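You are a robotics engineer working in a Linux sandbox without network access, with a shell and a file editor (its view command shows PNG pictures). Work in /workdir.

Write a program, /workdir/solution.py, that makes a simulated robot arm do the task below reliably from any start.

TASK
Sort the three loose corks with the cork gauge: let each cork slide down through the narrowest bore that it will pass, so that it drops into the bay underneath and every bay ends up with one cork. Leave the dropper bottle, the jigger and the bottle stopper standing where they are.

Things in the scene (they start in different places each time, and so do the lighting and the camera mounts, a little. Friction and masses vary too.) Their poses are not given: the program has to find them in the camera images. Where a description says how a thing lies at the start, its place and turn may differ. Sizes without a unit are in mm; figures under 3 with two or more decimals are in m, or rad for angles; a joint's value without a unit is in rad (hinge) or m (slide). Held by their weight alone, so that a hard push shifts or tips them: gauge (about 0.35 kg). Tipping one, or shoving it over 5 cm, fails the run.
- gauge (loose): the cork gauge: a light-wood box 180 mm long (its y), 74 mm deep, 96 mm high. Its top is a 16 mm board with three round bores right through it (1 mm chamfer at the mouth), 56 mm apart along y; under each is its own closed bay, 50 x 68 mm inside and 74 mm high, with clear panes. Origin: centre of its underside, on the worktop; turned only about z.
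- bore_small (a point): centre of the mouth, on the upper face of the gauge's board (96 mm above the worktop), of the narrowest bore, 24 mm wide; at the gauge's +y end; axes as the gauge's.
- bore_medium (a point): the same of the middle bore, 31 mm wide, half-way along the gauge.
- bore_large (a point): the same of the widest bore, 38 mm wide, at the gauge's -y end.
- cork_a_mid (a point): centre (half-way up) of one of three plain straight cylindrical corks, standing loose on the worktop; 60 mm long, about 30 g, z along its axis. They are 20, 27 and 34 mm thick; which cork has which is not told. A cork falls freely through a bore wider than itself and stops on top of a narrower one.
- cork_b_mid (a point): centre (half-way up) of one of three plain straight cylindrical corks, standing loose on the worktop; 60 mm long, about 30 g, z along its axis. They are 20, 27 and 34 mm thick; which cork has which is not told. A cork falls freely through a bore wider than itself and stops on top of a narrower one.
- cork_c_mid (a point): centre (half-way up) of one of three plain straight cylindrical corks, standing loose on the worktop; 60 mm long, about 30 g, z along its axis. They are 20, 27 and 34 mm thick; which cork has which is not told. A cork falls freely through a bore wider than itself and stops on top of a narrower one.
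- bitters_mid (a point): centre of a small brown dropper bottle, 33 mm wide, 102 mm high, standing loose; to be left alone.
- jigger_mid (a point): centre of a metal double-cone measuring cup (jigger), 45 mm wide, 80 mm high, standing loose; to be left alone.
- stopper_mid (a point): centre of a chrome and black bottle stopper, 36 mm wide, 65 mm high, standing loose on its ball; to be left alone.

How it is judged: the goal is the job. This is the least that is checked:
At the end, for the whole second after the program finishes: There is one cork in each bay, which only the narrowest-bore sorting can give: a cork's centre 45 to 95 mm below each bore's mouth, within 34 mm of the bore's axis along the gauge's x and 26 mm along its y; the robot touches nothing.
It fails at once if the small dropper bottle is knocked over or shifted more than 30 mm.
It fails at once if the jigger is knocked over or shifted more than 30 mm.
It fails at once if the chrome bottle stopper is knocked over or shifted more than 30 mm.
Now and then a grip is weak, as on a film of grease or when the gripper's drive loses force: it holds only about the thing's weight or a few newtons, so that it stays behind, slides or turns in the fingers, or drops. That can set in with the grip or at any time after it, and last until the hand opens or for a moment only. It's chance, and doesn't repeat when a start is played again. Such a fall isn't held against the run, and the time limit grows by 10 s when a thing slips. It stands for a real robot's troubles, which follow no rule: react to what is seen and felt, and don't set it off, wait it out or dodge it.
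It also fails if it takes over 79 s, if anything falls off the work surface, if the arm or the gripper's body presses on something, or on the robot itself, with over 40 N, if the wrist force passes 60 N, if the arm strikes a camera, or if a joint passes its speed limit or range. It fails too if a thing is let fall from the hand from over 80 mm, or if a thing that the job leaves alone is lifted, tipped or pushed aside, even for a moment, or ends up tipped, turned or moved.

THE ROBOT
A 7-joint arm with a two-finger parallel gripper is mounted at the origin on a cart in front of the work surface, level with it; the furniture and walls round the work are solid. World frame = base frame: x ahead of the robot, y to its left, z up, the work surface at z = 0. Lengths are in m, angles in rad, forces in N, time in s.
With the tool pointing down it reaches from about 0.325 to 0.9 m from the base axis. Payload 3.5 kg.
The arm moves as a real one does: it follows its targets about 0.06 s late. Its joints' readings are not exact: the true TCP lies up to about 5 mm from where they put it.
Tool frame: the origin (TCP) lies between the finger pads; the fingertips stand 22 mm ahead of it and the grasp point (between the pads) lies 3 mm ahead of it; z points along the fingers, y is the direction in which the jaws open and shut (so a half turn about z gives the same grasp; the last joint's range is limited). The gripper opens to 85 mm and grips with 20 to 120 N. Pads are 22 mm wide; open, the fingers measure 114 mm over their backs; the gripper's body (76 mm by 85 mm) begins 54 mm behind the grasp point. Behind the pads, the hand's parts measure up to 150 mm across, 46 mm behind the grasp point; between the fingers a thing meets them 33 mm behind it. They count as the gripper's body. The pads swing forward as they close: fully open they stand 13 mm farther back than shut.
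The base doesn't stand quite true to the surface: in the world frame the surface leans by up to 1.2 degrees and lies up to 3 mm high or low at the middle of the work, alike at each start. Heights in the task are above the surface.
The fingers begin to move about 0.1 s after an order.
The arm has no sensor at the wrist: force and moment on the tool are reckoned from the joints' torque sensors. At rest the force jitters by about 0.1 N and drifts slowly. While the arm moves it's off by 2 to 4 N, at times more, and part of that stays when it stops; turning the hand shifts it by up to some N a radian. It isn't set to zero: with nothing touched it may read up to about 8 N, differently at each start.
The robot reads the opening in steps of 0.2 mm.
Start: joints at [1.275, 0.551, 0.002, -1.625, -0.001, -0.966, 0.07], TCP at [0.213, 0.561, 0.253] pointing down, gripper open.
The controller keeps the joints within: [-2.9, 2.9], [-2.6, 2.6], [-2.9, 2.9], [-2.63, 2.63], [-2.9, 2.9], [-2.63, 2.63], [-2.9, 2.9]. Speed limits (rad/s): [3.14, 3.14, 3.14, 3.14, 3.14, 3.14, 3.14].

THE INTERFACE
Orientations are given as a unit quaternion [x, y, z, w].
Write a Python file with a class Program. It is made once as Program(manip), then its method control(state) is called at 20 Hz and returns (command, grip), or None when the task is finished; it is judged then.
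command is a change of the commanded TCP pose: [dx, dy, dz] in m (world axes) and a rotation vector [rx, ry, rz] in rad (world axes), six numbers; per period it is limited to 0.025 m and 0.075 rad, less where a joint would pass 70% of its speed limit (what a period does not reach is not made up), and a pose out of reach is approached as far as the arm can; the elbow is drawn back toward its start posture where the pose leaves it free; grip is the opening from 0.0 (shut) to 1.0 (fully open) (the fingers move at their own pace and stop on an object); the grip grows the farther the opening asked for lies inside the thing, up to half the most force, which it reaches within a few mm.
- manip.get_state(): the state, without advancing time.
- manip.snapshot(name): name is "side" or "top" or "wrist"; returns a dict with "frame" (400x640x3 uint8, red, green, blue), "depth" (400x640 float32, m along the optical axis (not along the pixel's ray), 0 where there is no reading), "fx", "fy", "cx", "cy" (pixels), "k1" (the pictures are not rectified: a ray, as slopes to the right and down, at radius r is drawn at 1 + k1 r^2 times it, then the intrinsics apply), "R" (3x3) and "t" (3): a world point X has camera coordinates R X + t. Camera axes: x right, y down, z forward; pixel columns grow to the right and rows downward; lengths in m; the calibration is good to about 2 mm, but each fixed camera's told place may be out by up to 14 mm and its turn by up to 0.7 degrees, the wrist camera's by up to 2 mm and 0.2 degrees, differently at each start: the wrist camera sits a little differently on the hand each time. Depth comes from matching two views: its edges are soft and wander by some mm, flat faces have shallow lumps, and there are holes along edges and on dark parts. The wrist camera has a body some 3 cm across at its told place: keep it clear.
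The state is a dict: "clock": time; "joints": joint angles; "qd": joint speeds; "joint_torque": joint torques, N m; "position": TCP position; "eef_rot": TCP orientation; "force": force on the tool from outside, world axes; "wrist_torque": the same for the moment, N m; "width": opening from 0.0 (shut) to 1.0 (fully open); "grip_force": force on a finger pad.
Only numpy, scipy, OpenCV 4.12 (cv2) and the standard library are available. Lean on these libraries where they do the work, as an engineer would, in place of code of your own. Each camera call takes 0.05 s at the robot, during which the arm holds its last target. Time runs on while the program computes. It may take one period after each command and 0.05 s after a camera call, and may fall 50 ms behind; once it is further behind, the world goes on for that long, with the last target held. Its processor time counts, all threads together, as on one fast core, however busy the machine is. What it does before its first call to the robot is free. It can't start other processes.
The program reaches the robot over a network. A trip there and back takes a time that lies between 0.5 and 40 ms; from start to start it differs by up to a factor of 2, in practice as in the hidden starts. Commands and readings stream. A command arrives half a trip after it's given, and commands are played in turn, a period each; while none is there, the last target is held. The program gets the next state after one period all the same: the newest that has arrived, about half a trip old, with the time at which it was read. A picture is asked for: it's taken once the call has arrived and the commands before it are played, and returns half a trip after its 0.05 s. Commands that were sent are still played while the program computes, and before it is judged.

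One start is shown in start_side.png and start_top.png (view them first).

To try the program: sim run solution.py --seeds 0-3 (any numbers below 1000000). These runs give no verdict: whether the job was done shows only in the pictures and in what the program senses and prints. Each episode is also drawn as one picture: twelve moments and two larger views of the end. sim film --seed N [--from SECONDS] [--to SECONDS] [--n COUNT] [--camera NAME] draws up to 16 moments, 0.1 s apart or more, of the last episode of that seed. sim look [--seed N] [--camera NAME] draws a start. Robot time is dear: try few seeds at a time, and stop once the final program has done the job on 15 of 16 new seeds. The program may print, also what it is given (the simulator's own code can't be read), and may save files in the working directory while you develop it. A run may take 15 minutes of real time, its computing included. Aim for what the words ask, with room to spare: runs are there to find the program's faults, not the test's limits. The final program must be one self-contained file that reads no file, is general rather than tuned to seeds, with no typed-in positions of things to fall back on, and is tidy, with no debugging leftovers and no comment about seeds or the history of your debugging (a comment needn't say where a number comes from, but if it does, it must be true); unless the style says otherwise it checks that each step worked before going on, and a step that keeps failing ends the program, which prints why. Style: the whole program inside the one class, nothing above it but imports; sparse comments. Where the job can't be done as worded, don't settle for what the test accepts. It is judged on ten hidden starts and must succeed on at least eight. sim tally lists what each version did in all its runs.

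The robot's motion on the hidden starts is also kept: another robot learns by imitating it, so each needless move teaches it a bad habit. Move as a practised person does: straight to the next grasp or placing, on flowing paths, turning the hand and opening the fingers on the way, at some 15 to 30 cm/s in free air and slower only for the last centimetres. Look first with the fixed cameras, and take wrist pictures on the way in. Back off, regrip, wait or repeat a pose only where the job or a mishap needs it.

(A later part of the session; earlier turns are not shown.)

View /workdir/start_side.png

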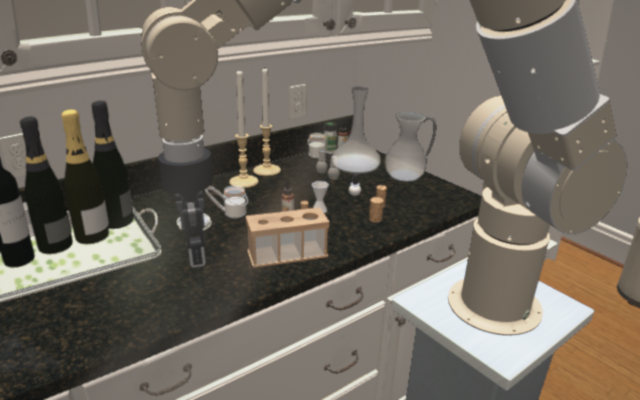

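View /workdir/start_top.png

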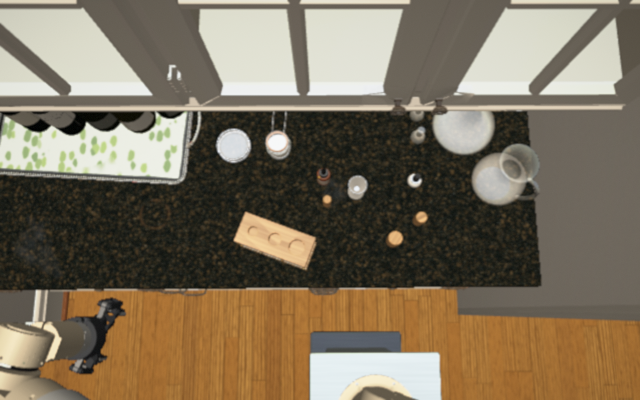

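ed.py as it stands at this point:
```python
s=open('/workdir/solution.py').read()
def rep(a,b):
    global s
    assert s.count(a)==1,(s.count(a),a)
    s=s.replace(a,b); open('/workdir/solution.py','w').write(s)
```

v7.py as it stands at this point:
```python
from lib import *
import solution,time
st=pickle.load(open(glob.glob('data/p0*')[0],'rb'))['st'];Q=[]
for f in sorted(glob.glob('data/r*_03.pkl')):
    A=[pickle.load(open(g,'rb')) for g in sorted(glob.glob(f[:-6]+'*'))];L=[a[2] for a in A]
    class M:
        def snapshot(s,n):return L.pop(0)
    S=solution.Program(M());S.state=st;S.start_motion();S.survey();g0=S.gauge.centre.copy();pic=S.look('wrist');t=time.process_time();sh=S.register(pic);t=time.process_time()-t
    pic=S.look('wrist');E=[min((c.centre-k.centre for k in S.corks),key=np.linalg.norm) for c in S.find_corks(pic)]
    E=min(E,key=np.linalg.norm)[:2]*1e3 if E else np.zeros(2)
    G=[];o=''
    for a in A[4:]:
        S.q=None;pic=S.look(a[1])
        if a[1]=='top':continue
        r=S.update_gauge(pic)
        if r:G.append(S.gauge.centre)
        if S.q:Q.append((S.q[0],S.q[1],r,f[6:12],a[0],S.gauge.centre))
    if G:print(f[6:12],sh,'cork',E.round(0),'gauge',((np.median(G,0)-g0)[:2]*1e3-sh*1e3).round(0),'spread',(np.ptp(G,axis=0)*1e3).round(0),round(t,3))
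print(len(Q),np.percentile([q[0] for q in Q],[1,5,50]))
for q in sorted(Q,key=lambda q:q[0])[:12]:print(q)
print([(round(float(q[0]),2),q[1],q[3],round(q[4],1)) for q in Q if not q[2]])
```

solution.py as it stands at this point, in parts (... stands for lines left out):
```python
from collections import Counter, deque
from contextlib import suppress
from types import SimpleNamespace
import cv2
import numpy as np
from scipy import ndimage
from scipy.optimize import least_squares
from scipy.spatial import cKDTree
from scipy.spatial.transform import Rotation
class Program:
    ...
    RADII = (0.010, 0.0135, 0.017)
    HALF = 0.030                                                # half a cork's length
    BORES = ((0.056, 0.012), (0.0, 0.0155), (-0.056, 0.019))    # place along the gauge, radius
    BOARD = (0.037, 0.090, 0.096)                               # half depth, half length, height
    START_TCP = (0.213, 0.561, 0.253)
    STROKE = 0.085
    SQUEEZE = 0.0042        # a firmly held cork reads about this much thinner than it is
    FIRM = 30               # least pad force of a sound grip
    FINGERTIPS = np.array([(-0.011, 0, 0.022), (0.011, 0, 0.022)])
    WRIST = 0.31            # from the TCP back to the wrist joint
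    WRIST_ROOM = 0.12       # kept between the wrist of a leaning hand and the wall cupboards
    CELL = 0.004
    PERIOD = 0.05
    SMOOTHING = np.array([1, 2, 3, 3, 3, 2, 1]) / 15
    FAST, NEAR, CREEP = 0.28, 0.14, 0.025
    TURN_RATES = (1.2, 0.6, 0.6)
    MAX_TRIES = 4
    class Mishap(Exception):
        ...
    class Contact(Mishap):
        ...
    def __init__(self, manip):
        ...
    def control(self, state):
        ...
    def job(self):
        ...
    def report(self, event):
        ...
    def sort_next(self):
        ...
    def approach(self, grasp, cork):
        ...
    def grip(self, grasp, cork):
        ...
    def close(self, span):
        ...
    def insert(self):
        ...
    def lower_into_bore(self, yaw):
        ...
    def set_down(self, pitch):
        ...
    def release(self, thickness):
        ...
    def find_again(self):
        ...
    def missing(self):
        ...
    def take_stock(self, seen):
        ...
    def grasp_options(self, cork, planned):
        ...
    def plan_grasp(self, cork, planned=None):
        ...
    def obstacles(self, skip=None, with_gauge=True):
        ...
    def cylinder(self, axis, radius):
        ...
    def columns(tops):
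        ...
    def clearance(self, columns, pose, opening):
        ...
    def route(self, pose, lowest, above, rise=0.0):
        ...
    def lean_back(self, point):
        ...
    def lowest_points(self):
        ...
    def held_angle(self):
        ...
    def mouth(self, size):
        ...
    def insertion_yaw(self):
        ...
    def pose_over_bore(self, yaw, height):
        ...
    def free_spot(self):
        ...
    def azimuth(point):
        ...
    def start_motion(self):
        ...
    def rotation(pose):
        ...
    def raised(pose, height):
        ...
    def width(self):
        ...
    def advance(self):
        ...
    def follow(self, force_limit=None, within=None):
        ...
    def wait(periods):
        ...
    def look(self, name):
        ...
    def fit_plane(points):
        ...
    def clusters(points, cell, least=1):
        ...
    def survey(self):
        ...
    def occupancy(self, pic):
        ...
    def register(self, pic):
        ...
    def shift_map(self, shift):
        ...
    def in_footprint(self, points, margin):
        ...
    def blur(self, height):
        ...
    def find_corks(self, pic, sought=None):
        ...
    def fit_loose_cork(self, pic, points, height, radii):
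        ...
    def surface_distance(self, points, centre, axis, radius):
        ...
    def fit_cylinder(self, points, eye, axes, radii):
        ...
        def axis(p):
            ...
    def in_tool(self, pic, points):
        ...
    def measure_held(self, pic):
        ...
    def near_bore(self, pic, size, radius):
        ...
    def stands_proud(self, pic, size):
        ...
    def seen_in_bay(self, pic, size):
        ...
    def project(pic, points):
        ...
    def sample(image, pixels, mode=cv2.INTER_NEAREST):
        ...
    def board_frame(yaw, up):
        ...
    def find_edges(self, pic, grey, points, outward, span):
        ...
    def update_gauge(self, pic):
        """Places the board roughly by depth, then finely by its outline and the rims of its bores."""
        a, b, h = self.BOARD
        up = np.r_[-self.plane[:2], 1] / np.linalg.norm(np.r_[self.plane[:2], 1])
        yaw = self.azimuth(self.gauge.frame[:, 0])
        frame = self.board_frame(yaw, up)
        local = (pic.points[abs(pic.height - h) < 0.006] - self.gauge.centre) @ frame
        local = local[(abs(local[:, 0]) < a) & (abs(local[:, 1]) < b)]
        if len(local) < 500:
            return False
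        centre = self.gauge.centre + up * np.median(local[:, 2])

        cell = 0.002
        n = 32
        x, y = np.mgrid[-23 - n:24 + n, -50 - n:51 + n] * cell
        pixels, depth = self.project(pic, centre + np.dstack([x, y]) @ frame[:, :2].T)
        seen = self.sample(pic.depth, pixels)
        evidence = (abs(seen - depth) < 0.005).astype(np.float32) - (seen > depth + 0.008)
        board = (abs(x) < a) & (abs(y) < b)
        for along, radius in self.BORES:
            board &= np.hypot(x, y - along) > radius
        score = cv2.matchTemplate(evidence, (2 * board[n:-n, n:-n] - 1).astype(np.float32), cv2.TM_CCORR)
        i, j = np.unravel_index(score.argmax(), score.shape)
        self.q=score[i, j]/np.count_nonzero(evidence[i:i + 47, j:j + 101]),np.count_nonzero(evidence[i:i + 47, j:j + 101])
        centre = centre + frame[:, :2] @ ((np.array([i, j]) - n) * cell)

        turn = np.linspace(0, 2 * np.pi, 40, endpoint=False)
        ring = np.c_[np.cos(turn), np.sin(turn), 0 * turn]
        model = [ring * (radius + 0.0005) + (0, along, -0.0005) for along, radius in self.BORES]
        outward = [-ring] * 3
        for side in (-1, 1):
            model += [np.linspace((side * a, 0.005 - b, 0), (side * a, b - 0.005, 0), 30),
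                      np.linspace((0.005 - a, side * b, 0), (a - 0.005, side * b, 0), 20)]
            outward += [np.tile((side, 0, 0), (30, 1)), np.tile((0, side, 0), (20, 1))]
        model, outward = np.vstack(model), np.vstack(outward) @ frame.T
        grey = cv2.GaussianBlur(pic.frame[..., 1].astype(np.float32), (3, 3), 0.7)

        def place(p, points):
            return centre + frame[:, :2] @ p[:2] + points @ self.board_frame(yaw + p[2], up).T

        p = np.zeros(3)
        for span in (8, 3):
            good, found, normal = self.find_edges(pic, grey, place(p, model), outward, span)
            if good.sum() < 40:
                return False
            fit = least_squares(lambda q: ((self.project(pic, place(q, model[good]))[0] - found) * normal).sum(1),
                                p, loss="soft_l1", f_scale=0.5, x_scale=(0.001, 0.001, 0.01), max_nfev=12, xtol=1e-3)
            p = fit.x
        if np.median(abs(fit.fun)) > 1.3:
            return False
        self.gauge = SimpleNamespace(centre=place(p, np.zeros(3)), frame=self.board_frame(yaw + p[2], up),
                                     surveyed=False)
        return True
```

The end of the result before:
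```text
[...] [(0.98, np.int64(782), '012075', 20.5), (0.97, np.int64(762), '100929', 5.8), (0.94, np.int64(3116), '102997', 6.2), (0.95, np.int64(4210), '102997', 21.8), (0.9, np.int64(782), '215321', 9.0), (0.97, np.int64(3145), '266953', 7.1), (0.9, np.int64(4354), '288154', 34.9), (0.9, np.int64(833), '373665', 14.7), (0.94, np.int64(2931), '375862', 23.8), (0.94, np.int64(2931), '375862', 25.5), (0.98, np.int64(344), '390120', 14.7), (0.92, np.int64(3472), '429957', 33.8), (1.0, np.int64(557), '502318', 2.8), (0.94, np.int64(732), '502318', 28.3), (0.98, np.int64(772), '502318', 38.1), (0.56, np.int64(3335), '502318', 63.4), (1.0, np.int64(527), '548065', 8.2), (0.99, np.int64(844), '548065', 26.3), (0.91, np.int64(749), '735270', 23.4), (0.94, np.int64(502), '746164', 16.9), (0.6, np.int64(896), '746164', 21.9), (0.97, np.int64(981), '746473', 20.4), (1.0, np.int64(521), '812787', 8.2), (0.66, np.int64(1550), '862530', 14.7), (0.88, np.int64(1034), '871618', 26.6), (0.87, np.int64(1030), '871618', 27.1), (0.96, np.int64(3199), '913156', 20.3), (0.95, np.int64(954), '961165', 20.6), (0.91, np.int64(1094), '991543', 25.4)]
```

```bash
cd /workdir; python3 - <<'E'
from ed import rep
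rep("""        self.q=score[i, j]/np.count_nonzero(evidence[i:i + 47, j:j + 101]),np.count_nonzero(evidence[i:i + 47, j:j + 101])
""","""        if score[i, j] < 0.75 * np.count_nonzero(evidence[i:i + 47, j:j + 101]):
            return False
""")
rep("up = np.r_[-self.plane[:2], 1] / np.linalg.norm(np.r_[self.plane[:2], 1])","up = np.r_[-pic.plane[:2], 1] / np.linalg.norm(np.r_[pic.plane[:2], 1])")
rep("        if np.median(abs(fit.fun)) > 1.3:","        self.q=np.median(abs(fit.fun)),good.sum()\n        if np.median(abs(fit.fun)) > 1.8:")
E
sed -i 's/\[1,5,50\]/[50,90,99]/; s/key=lambda q:q\[0\])/key=lambda q:-q[0])/' v7.py; python3 v7.py | tail -15; sed -i '/self.q=/d' solution.py; cat solution.py
```

```text
991543 [0.008 0.012] cork [1. 1.] gauge [-2.  2.] spread [3. 3. 2.] 0.031
315 [0.5011 1.02   1.4603]
(np.float64(1.965828018340348), np.int64(190), False, '102997', 21.7583, array([0.4515, 0.3269, 0.0979]))
(np.float64(1.901622924512516), np.int64(112), False, '429957', 33.8, array([0.4554, 0.2609, 0.0968]))
(np.float64(1.5745027315093718), np.int64(118), True, '266953', 7.1167, array([0.4872, 0.3284, 0.0993]))
(np.float64(1.480698201693324), np.int64(180), True, '913156', 22.0, array([0.4444, 0.2547, 0.096 ]))
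(np.float64(1.3350460860744902), np.int64(120), True, '913156', 20.3333, array([0.4473, 0.2505, 0.0982]))
(np.float64(1.3314768744455596), np.int64(126), True, '102997', 6.2167, array([0.4521, 0.3273, 0.0987]))
(np.float64(1.3261484832727217), np.int64(104), True, '375862', 25.4917, array([0.5055, 0.3411, 0.0988]))
(np.float64(1.3192490054463426), np.int64(104), True, '375862', 23.8167, array([0.5055, 0.3411, 0.0988]))
(np.float64(1.2456258312636606), np.int64(102), True, '375862', 22.1333, array([0.5055, 0.3411, 0.0988]))
(np.float64(1.231476490747358), np.int64(120), True, '266953', 12.1417, array([0.4882, 0.3314, 0.0993]))
(np.float64(1.22670194868609), np.int64(108), True, '915114', 6.625, array([0.469 , 0.3673, 0.099 ]))
(np.float64(1.2258014661933145), np.int64(177), True, '356930', 13.8667, array([0.4565, 0.3555, 0.0976]))
[(1.97, np.int64(190), '102997', 21.8), (1.9, np.int64(112), '429957', 33.8)]
from collections import Counter, deque
from contextlib import suppress
from types import SimpleNamespace

import cv2
import numpy as np
from scipy import ndimage
from scipy.optimize import least_squares
from scipy.spatial import cKDTree
from scipy.spatial.transform import Rotation


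class Program:
    """Sorts three corks through the bores of the cork gauge.

    A pose is [x, y, z, yaw, pitch, roll] of the TCP; all angles zero is the hand pointing down
    with its camera ahead. A cork's axis runs from its tail (held) to its tip (enters the bore).
    """

    RADII = (0.010, 0.0135, 0.017)
    HALF = 0.030                                                # half a cork's length
    BORES = ((0.056, 0.012), (0.0, 0.0155), (-0.056, 0.019))    # place along the gauge, radius
    BOARD = (0.037, 0.090, 0.096)                               # half depth, half length, height
    START_TCP = (0.213, 0.561, 0.253)
    STROKE = 0.085
    SQUEEZE = 0.0042        # a firmly held cork reads about this much thinner than it is
    FIRM = 30               # least pad force of a sound grip
    FINGERTIPS = np.array([(-0.011, 0, 0.022), (0.011, 0, 0.022)])
    WRIST = 0.31            # from the TCP back to the wrist joint
    WRIST_ROOM = 0.12       # kept between the wrist of a leaning hand and the wall cupboards
    CELL = 0.004
    PERIOD = 0.05
    SMOOTHING = np.array([1, 2, 3, 3, 3, 2, 1]) / 15
    FAST, NEAR, CREEP = 0.28, 0.14, 0.025
    TURN_RATES = (1.2, 0.6, 0.6)
    MAX_TRIES = 4

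    class Mishap(Exception):
        pass

    class Contact(Mishap):
        pass

    def __init__(self, manip):
        self.manip = manip
        self.rays = {}
        self.path = []
        self.opening = self.STROKE
        self.held = None
        self.corks = []
        self.empty = {0, 1, 2}
        self.over_bore = None
        self.registered = False
        self.top_shift = np.zeros(3)
        self.script = self.job()

    def control(self, state):
        self.state = state
        try:
            next(self.script)
        except StopIteration:
            return None
        return self.advance(), self.opening / self.STROKE

    # ---- the job

    def job(self):
        self.start_motion()
        if not self.survey():
            print("Stopped: the top camera does not show the gauge and three corks.")
            return
        setbacks, lost_track = Counter(), False
        while self.empty:
            try:
                if self.held:
                    angle = self.held_angle()
                    yield from self.set_down(angle if abs(angle) < 0.8 else angle - np.copysign(np.pi / 2, angle))
                elif lost_track:
                    yield from self.find_again()
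                    lost_track = False
                elif not self.corks:
                    print("Stopped: a cork is nowhere to be seen, and its bay is not known to be filled.")
                    break
                elif (yield from self.sort_next()):
                    setbacks.clear()
                else:
                    setbacks["the cork cannot be taken by one end"] += 1
            except self.Mishap as mishap:
                self.report(mishap)
                setbacks[str(mishap)] += 1
                lost_track = True
            if setbacks and max(setbacks.values()) >= self.MAX_TRIES:
                print(f"Stopped after {self.MAX_TRIES} tries: {max(setbacks, key=setbacks.get)}.")
                break
        else:
            print("All three corks went down their bores.")
        yield from self.wait(len(self.SMOOTHING))

    def report(self, event):
        print(f"{self.state['clock']:.1f} s: {event}")

    def sort_next(self):
        """Takes the handiest cork; tells whether it was sorted or only laid down for a better grasp."""
        plans = [(self.plan_grasp(cork), cork) for cork in self.corks]
        grasp, cork = min(plans, key=lambda plan: plan[0].cost)
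        grasp = yield from self.approach(grasp, cork)
        yield from self.grip(grasp, cork)
        if grasp.direct:
            yield from self.insert()
        else:
            self.report("the cork cannot be taken by one end where it lies, moving it")
            yield from self.set_down(grasp.pose[4])
        return grasp.direct

    def approach(self, grasp, cork):
        self.opening = grasp.opening
        if not self.registered:
            above = np.r_[grasp.pose[:2], 0.17, grasp.pose[3:]]
            self.path = [(above, self.FAST)]
            while np.linalg.norm(self.goal[:2] - above[:2]) > 0.12:
                yield
            grasp.pose[:2] += self.register(self.look("wrist"))
        for _ in range(5):
            self.route(grasp.pose, self.FINGERTIPS, 0.075)
            self.path.append((self.raised(self.path[-1][0], -0.018), 0.09))
            yield from self.follow()
            seen = self.find_corks(self.look("wrist"), cork)
            if not seen:
                self.corks = [other for other in self.corks if other is not cork]
                raise self.Mishap("the cork is not where it was")
            moved = seen[0].centre - cork.centre
            if cork.surveyed and seen[0].axis[2] == -1 and np.linalg.norm(moved) < 0.025:
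                self.shift_map(moved * (1, 1, 0))
            vars(cork).update(vars(seen[0]), size=cork.size)
            planned, grasp = grasp, self.plan_grasp(cork, grasp)
            self.opening = grasp.opening
            if np.linalg.norm(moved) < (0.012 if cork.axis[2] == -1 else 0.006) and abs(grasp.pose - planned.pose)[3:].max() < 0.15:
                return grasp
        raise self.Mishap("the cork does not come to rest")

    def grip(self, grasp, cork):
        if grasp.clearance < -0.003:
            raise self.Mishap("there is no room for the fingers round the cork")
        self.path = [(self.raised(grasp.pose, min(self.goal[2] - grasp.pose[2], 0.05)), self.NEAR),
                     (self.raised(grasp.pose, 0.012), self.NEAR), (grasp.pose, 0.08)]
        yield from self.follow(force_limit=12, within=0.004)
        for _ in range(3):
            if (yield from self.close(grasp.span)):
                break
            self.report("the grip is weak, gripping again")
            yield from self.release(grasp.span)
        else:
            raise self.Mishap("the grip stays weak")
        if grasp.span < 2 * self.HALF:
            thickness = self.width() + self.SQUEEZE
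            size = int(np.argmin(abs(2 * np.array(self.RADII) - thickness)))
            if size not in self.empty:
                raise self.Mishap("the opening fits none of the corks that are left")
            for other in self.corks:
                if other.size == size:
                    other.size = cork.size
            cork.size = size
        self.corks = [other for other in self.corks if other is not cork]
        tool = self.rotation(grasp.pose).as_matrix()
        self.held = SimpleNamespace(centre=(cork.centre - grasp.pose[:3]) @ tool, axis=grasp.axis @ tool,
                                    size=cork.size, width=self.width())

    def close(self, span):
        """Shuts the fingers on the cork and tells whether they hold it firmly."""
        self.opening = max(span - 0.024, 0.004)
        for tick in range(20):
            before = self.width()
            yield
            if self.width() < self.opening + 0.004:
                raise self.Mishap("the fingers closed on nothing")
            if tick > 3 and before - self.width() < 0.001 and self.state["grip_force"] > self.FIRM:
                return True
        return False

    def insert(self):
        size = self.held.size
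        for attempt in range(4):
            yaw = self.insertion_yaw()
            self.route(self.pose_over_bore(yaw, 0.034), self.lowest_points(), 0, 0 if attempt else 0.03)
            self.path.append((self.pose_over_bore(yaw, 0.025), 0.06))
            yield from self.follow(within=0.0015 if attempt or abs(self.held_angle()) > 0.2 else None)
            pic = self.look("wrist")
            self.over_bore = size
            cork_seen, gauge_seen = self.measure_held(pic), self.update_gauge(pic)
            if abs(self.held_angle()) > 1.0:
                raise self.Mishap("the cork has turned too far in the fingers")
            aim = self.pose_over_bore(yaw, 0.025) - self.goal
            aimed = gauge_seen and (cork_seen or attempt) and np.hypot(*aim[:2]) < 0.008 and abs(aim[4]) < 0.1
            if aimed and (yield from self.lower_into_bore(yaw)):
                break
        else:
            raise self.Mishap("the cork does not go into its bore")
        yield from self.release(2 * self.RADII[size])
        self.path = [(self.raised(self.goal, 0.045), 0.2)]
        yield from self.follow()
        yield
        if self.stands_proud(self.look("wrist"), size):
            raise self.Mishap("the cork did not drop through")
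        self.empty.remove(size)
        self.over_bore = None

    def lower_into_bore(self, yaw):
        tip = self.held.centre + self.HALF * self.held.axis
        depth = min(((tip - self.FINGERTIPS) @ self.held.axis).min() - 0.005, 0.034)
        self.path = [(self.pose_over_bore(yaw, height), speed) for height, speed in
                     ((0.021, 0.07), (0.007, 0.07), (-0.003, self.CREEP), (-depth, 0.075))]
        try:
            yield from self.follow(force_limit=8, within=0.003)
        except self.Contact:
            self.report("the cork met the rim, aiming again")
            return False
        except self.Mishap:
            tip_height = self.state["position"][2] + self.rotation(self.sent).apply(tip)[2] - self.gauge.centre[2]
            if self.held or tip_height > -0.008:
                raise
            self.report("the cork slipped out inside its bore")
        return True

    def set_down(self, pitch):
        """Puts the held cork on a free spot; a lying one is turned across the arm's reach."""
        held = self.held
        spot = self.free_spot()
        along = self.rotation([0, 0, 0, 0, pitch, 0]).apply(held.axis)
        across = self.azimuth(along) if abs(along[2]) < 0.5 else 0
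        yaws = self.azimuth(spot) + np.pi / 2 - across + np.pi * np.arange(-2, 3)
        yaws = yaws[abs(yaws - self.azimuth(spot)) < 2.0]
        pose = np.array([*spot, 0, yaws[abs(yaws - self.goal[3]).argmin()], pitch, 0])
        tool = self.rotation(pose)
        ground = self.plane @ np.r_[spot, 1]
        pose[:2] -= tool.apply(held.centre)[:2]
        pose[2] = ground + 0.002 - tool.apply(self.lowest_points())[:, 2].min()
        self.over_bore = None
        self.route(pose, self.lowest_points(), 0.03, 0.03)
        self.path += [(self.raised(pose, 0.012), self.NEAR), (pose, self.CREEP)]
        with suppress(self.Contact):
            yield from self.follow(force_limit=12, within=0.002)
        yield from self.release(held.width + self.SQUEEZE)
        self.corks.append(SimpleNamespace(centre=pose[:3] + tool.apply(held.centre), axis=tool.apply(held.axis),
                                          size=held.size, support=ground, surveyed=False))
        self.path = [(self.raised(self.goal, 0.07), 0.2)]
        yield from self.follow()
        yield from self.wait(2)

    def release(self, thickness):
        self.held = None
        self.opening = min(thickness + 0.016, self.STROKE)
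        for _ in range(20):
            yield
            if self.width() > thickness + 0.001:
                return
        raise self.Mishap("the fingers do not open")

    def find_again(self):
        """Finds the loose corks anew: from above the mishap, with the top camera, then behind the gauge."""
        self.opening = min(max(self.width() + 0.016, 0.05), self.STROKE)
        yield from self.wait(4)
        size, self.over_bore = self.over_bore, None
        here = np.r_[np.clip(self.goal[0], 0.4, 0.48), self.goal[1], 0.19, self.goal[3], 0, 0]
        behind = np.r_[0.5, self.gauge.centre[1], 0.17, 0, 0, 0]
        for pose, camera in ((here, "wrist"), (self.home, "top"), (behind, "wrist")):
            self.route(pose, self.FINGERTIPS, 0, 0.04 if pose is here else 0)
            yield from self.follow(within=0.01)
            pic = self.look(camera)
            if camera == "wrist":
                self.update_gauge(pic)
            self.take_stock(self.find_corks(pic))
            if size in self.missing() and camera == "wrist" and self.seen_in_bay(pic, size):
                self.empty.remove(size)
            if not self.missing():
                return
        if size in self.missing():
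            self.report("the cork fell over its bore and is nowhere outside, so it is taken to be in")
            self.empty.remove(size)

    def missing(self):
        return self.empty - {cork.size for cork in self.corks}

    def take_stock(self, seen):
        """Gives the corks seen in new places the sizes of those that are missing or have been moved."""
        for cork in seen:
            if any(np.linalg.norm(cork.centre - known.centre) < 0.015 for known in self.corks):
                continue
            unseen = [known.size for known in self.corks
                      if all(np.linalg.norm(known.centre - other.centre) > 0.015 for other in seen)]
            sizes = self.missing() or {cork.size} & set(unseen)
            if sizes:
                cork.size = min(sizes, key=lambda size: abs(self.RADII[size] - cork.radius))
                self.corks = [known for known in self.corks if known.size != cork.size] + [cork]

    # ---- planning

    def grasp_options(self, cork, planned):
        """Yields (axis, yaw, pitch, span, direct, cost); only a direct grasp can go on to the bore."""
< truncated lines 314-645 >
...size, cork in enumerate(sorted(self.corks, key=lambda cork: cork.radius)):
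            cork.size, cork.surveyed = size, True
        standing = pic.points[work & (height > 0.018) & (height < 0.3)]
        self.top_view = self.occupancy(pic)
        other = ~self.in_footprint(standing, self.blur(standing[:, 2]))
        skirt = 0.008 + 0.3 * np.maximum(2 * self.HALF - standing[:, 2], 0)
        for cork in self.corks:
            other &= np.linalg.norm(standing[:, :2] - cork.centre[:2], axis=1) > self.RADII[cork.size] + skirt
        standing = standing[other]
        standing = standing[np.argsort(-standing[:, 2])]
        standing = standing[np.unique(np.round(standing[:, :2] / 0.005) @ (1000, 1), return_index=True)[1]]
        gap, nearest = cKDTree(standing[:, :2]).query(standing[:, :2], 9)
        standing[:, 2] = np.where(gap < 0.008, standing[nearest, 2], 0).max(1) + 0.006
        self.clutter = standing[(gap < 0.008).sum(1) > 2]
        return True

    def occupancy(self, pic):
        """A plan of the worktop: 1 where something stands, -1 where it is bare, 0 where it is not seen."""
        cells = np.floor((pic.points[:, :2] - (0.2, -0.5)) / self.CELL).astype(int)
        plan = np.zeros((175, 300), np.float32)
        inside = ((cells >= 0) & (cells < plan.shape)).all(1)
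        plan[tuple(cells[inside & (abs(pic.height) < 0.012)].T)] = -1
        plan[tuple(cells[inside & (pic.height > 0.045) & (pic.height < 0.11)].T)] = 1
        return plan

    def register(self, pic):
        """Shifts the top camera's map onto what the wrist camera sees."""
        n = round(0.04 / self.CELL)
        seen = self.occupancy(pic)[n:-n, n:-n]
        if (seen > 0).sum() < 30:
            raise self.Mishap("the wrist camera sees too little to place the map")
        score = cv2.matchTemplate(np.maximum(self.top_view, 0), seen, cv2.TM_CCORR)
        score = cv2.GaussianBlur(score, (3, 3), 0.7)
        shift = self.CELL * (n - np.array(np.unravel_index(score.argmax(), score.shape)))
        self.plane, self.registered = pic.plane, True
        self.shift_map(np.r_[shift, 0])
        for points in [self.clutter, self.gauge.centre] + [cork.centre for cork in self.corks]:
            points[..., 2] += points[..., :2] @ pic.plane[:2] + pic.plane[2]
        self.update_gauge(pic)
        return shift

    def shift_map(self, shift):
        """Moves all that is known only from the top camera's survey."""
        self.top_shift += shift
        self.clutter += shift
        self.front_edge += shift[0]
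        self.overhead_edge += shift[0]
        for thing in self.corks + [self.gauge]:
            if thing.surveyed:
                thing.centre = thing.centre + shift

    def in_footprint(self, points, margin):
        local = (points - self.gauge.centre) @ self.gauge.frame
        return (abs(local[..., :2]) < np.array(self.BOARD[:2]) + margin).all(-1)

    def blur(self, height):
        """How far the top camera smears the gauge's outline at these heights."""
        return 0.01 + 0.2 * np.maximum(self.BOARD[2] - height[:, None], 0)

    def find_corks(self, pic, sought=None):
        """The loose corks on the worktop or on the gauge, the likeliest first."""
        coarse = pic.name == "top"
        keep = np.flatnonzero((pic.woody | pic.overexposed) & (pic.height > 0.008) & (pic.height < 0.17))
        points, height, woody = pic.points[keep], pic.height[keep], pic.woody[keep]
        keep = (points[:, 0] > self.front_edge - 0.01) & (np.hypot(points[:, 0], points[:, 1]) < 0.8)
        beside = ~self.in_footprint(points, self.blur(height) if coarse else 0.004)
        keep &= beside | (height > self.BOARD[2] + (0.009 if coarse else 0.004))
        if sought:
            keep &= (abs(points - sought.centre) < 0.07).all(1)
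        if not coarse:
            keep &= (abs(self.in_tool(pic, points) - (0, 0, -0.05)) > (0.04, 0.08, 0.075)).any(1)
        gap = np.zeros(len(points))
        gap[keep] = cKDTree(self.clutter[:, :2]).query(points[keep, :2], distance_upper_bound=0.02)[0]
        keep = gap > np.where(woody, 0.003, 0.01)
        points, height, gap = points[keep], height[keep], gap[keep]
        radii = [self.RADII[sought.size]] if sought else self.RADII
        x, y, _ = pic.points.T
        corks = []
        for group in self.clusters(points[:, :2], 0.004, 1 if coarse else 2):
            cork = np.median(gap[group]) > 0.009 and self.fit_loose_cork(pic, points[group], height[group], radii)
            if not cork:
                continue
            if coarse:
                # The dropper bottle has a brown shoulder, but a dark middle.
                middle = pic.chroma[(abs(x - cork.centre[0]) < 0.007) & (abs(y - cork.centre[1]) < 0.007)]
                cork.rank = -np.median(middle) if len(middle) else 0
            else:
                cork.rank = np.linalg.norm(cork.centre - sought.centre) if sought else -len(group)
            if not coarse or cork.rank < -40:
                corks.append(cork)
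        return sorted(corks, key=lambda cork: cork.rank)

    def fit_loose_cork(self, pic, points, height, radii):
        coarse = pic.name == "top"
        top = np.percentile(height, 90)
        floor = self.BOARD[2] if top > self.BOARD[2] and self.in_footprint(points.mean(0), 0.005) else 0
        support = np.median(points[:, 2] - height) + floor
        cap = points[height > top - (0.012 if coarse else 0.002)]
        spread = 2 * np.sqrt(abs(np.linalg.eigvalsh(np.cov(cap[:, :2].T))))
        tall = abs(top - floor - 2 * self.HALF) < (0.012 if coarse else 0.004)
        if tall and spread[0] > max(0.5 * spread[1], 0.005) and spread[1] < 0.022:
            centre = np.r_[cap[:, :2].mean(0), support + self.HALF]
            cork = SimpleNamespace(centre=centre, axis=np.array([0, 0, -1.0]), radius=1.06 * spread.mean())
        else:
            turn, lean = np.meshgrid(np.radians(np.arange(0, 360, 15)), np.radians((90,) if coarse else (90, 72, 54, 36, 18)))
            axes = np.c_[(np.sin(lean) * np.cos(turn)).ravel(), (np.sin(lean) * np.sin(turn)).ravel(), -np.cos(lean).ravel()]
            cork = self.fit_cylinder(points, pic.eye, axes, radii)
            if cork.miss > (0.0025 if coarse else 0.0013) or np.ptp(points @ cork.axis) < 0.025 or top - floor > 0.07:
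                return None
        cork.size = int(np.argmin(abs(np.array(self.RADII) - cork.radius)))
        cork.support, cork.surveyed = support, False
        return cork

    def surface_distance(self, points, centre, axis, radius):
        offset = points - centre
        along = (offset * axis).sum(-1)
        across = np.sqrt(np.maximum((offset ** 2).sum(-1) - along ** 2, 0))
        return np.maximum(across - radius, abs(along) - self.HALF)

    def fit_cylinder(self, points, eye, axes, radii):
        """Tries each axis and radius on the points of a cork, then refines the best."""
        points = points[::len(points) // 250 + 1]
        view = eye - points.mean(0)
        axes = axes * np.where(axes @ view > 0, -1, 1)[:, None]
        side = np.cross(axes, view)
        side /= np.linalg.norm(side, axis=1, keepdims=True)
        front = np.cross(side, axes)
        u, v, w = axes @ points.T, front @ points.T, side @ points.T
        ends = np.percentile(u, (3, 20), axis=1) + self.HALF
        w0 = np.percentile(w, (5, 95), axis=1).mean(0)
        trials = []
        for radius in radii:
            v0 = np.percentile(v - np.sqrt(np.maximum(radius ** 2 - (w - w0[:, None]) ** 2, 0)), 80, axis=1)
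            across = np.hypot(v - v0[:, None], w - w0[:, None]) - radius
            for u0 in ends:
                miss = np.minimum(abs(np.maximum(across, abs(u - u0[:, None]) - self.HALF)), 0.004).mean(1)
                k = miss.argmin()
                frame = np.array([axes[k], front[k], side[k]])
                trials.append((miss[k], radius, np.array([u0[k], v0[k], w0[k]]) @ frame, frame))
        _, radius, centre, frame = min(trials, key=lambda trial: trial[0])

        def axis(p):
            return np.r_[1, p[3:]] @ frame / np.linalg.norm(np.r_[1, p[3:]])

        fit = least_squares(lambda p: 1000 * self.surface_distance(points, centre + p[:3], axis(p), 0.98 * radius),
                            np.zeros(5), loss="cauchy", f_scale=0.6, x_scale=(0.001,) * 3 + (0.03,) * 2, max_nfev=12, xtol=1e-2)
        return SimpleNamespace(centre=centre + fit.x[:3], axis=axis(fit.x), radius=radius,
                               miss=np.minimum(abs(fit.fun), 4).mean() / 1000)

    def in_tool(self, pic, points):
        return (points - pic.eye) @ (pic.R.T @ self.mount[0]) + self.mount[1]

    def measure_held(self, pic):
        """Finds the cork in the tool frame; the pads keep its axis in the plane between them."""
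        radius = self.RADII[self.held.size]
        local = self.in_tool(pic, pic.points[(pic.woody | pic.overexposed) & (pic.height > self.BOARD[2] + 0.003)])
        local = local[(abs(local[:, 1]) < radius + 0.003) & (np.hypot(local[:, 0], local[:, 2] - 0.01) < 0.075)]
        local = local[max(self.clusters(local, 0.003, 3), key=len, default=[])]
        if len(local) < 100:
            return False
        angles = np.radians(np.arange(-90, 90, 4))
        cork = self.fit_cylinder(local, self.mount[1], np.c_[np.sin(angles), 0 * angles, np.cos(angles)], [radius])
        if cork.miss > 0.0012:
            return False
        axis = cork.axis * (1, 0, 1) * np.sign(cork.axis @ (cork.centre - (0, 0, 0.005)))
        self.held.centre, self.held.axis = cork.centre, axis / np.linalg.norm(axis)
        return True

    def near_bore(self, pic, size, radius):
        """Heights above the mouth of the points seen within a radius of a bore's axis."""
        local = (pic.points[pic.woody | pic.overexposed] - self.mouth(size)) @ self.gauge.frame
        return local[np.hypot(local[:, 0], local[:, 1]) < radius, 2]

    def stands_proud(self, pic, size):
        return (self.near_bore(pic, size, 0.7 * self.RADII[size]) > -0.01).sum() > 30

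    def seen_in_bay(self, pic, size):
        return (abs(self.near_bore(pic, size, self.BORES[size][1] + 0.003) + 0.032) < 0.007).sum() > 25

    @staticmethod
    def project(pic, points):
        cam = points @ pic.R.T + pic.t
        slopes = cam[..., :2] / np.maximum(cam[..., 2:], 0.01)
        slopes = slopes * (1 + pic.k1 * np.minimum((slopes ** 2).sum(-1, keepdims=True), 2))
        return slopes * (pic.fx, pic.fy) + (pic.cx, pic.cy), cam[..., 2]

    @staticmethod
    def sample(image, pixels, mode=cv2.INTER_NEAREST):
        return cv2.remap(image, pixels.astype(np.float32), None, mode)

    @staticmethod
    def board_frame(yaw, up):
        y = np.cross(up, [np.cos(yaw), np.sin(yaw), 0])
        y /= np.linalg.norm(y)
        return np.c_[np.cross(y, up), y, up]

    def find_edges(self, pic, grey, points, outward, span):
        """For outline points that are in view: the nearby bright-to-dark edge and its normal."""
        pixels, depth = self.project(pic, points)
        normal = self.project(pic, points + 0.001 * outward)[0] - pixels
        normal /= np.linalg.norm(normal, axis=1, keepdims=True) + 1e-9
        offsets = np.arange(-span - 1, span + 1.1, 0.5)
        lines = pixels[:, None] + offsets[:, None] * normal[:, None]
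        profile = self.sample(grey, lines, cv2.INTER_LINEAR)
        fall = profile[:, :-4] - profile[:, 4:]
        peak = fall.max(1)
        by_peak = abs(np.arange(fall.shape[1]) - fall.argmax(1)[:, None]) <= 3
        weight = np.maximum(fall - 0.7 * peak[:, None], 0) * by_peak
        shift = weight @ offsets[2:-2] / (weight.sum(1) + 1e-9)
        seen = self.sample(pic.depth, lines)
        hidden = ((seen > 0) & (seen < depth[:, None] - 0.02)).any(1)
        inside = ((pixels > span + 2) & (pixels < np.array([638, 398]) - span)).all(1)
        good = inside & ~hidden & (peak > 18)
        return good, (pixels + shift[:, None] * normal)[good], normal[good]

    def update_gauge(self, pic):
        """Places the board roughly by depth, then finely by its outline and the rims of its bores."""
        a, b, h = self.BOARD
        up = np.r_[-pic.plane[:2], 1] / np.linalg.norm(np.r_[pic.plane[:2], 1])
        yaw = self.azimuth(self.gauge.frame[:, 0])
        frame = self.board_frame(yaw, up)
        local = (pic.points[abs(pic.height - h) < 0.006] - self.gauge.centre) @ frame
        local = local[(abs(local[:, 0]) < a) & (abs(local[:, 1]) < b)]
        if len(local) < 500:
            return False
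        centre = self.gauge.centre + up * np.median(local[:, 2])

        cell = 0.002
        n = 32
        x, y = np.mgrid[-23 - n:24 + n, -50 - n:51 + n] * cell
        pixels, depth = self.project(pic, centre + np.dstack([x, y]) @ frame[:, :2].T)
        seen = self.sample(pic.depth, pixels)
        evidence = (abs(seen - depth) < 0.005).astype(np.float32) - (seen > depth + 0.008)
        board = (abs(x) < a) & (abs(y) < b)
        for along, radius in self.BORES:
            board &= np.hypot(x, y - along) > radius
        score = cv2.matchTemplate(evidence, (2 * board[n:-n, n:-n] - 1).astype(np.float32), cv2.TM_CCORR)
        i, j = np.unravel_index(score.argmax(), score.shape)
        if score[i, j] < 0.75 * np.count_nonzero(evidence[i:i + 47, j:j + 101]):
            return False
        centre = centre + frame[:, :2] @ ((np.array([i, j]) - n) * cell)

        turn = np.linspace(0, 2 * np.pi, 40, endpoint=False)
        ring = np.c_[np.cos(turn), np.sin(turn), 0 * turn]
        model = [ring * (radius + 0.0005) + (0, along, -0.0005) for along, radius in self.BORES]
        outward = [-ring] * 3
        for side in (-1, 1):
            model += [np.linspace((side * a, 0.005 - b, 0), (side * a, b - 0.005, 0), 30),
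                      np.linspace((0.005 - a, side * b, 0), (a - 0.005, side * b, 0), 20)]
            outward += [np.tile((side, 0, 0), (30, 1)), np.tile((0, side, 0), (20, 1))]
        model, outward = np.vstack(model), np.vstack(outward) @ frame.T
        grey = cv2.GaussianBlur(pic.frame[..., 1].astype(np.float32), (3, 3), 0.7)

        def place(p, points):
            return centre + frame[:, :2] @ p[:2] + points @ self.board_frame(yaw + p[2], up).T

        p = np.zeros(3)
        for span in (8, 3):
            good, found, normal = self.find_edges(pic, grey, place(p, model), outward, span)
            if good.sum() < 40:
                return False
            fit = least_squares(lambda q: ((self.project(pic, place(q, model[good]))[0] - found) * normal).sum(1),
                                p, loss="soft_l1", f_scale=0.5, x_scale=(0.001, 0.001, 0.01), max_nfev=12, xtol=1e-3)
            p = fit.x
        if np.median(abs(fit.fun)) > 1.8:
            return False
        self.gauge = SimpleNamespace(centre=place(p, np.zeros(3)), frame=self.board_frame(yaw + p[2], up),
                                     surveyed=False)
        return True
```

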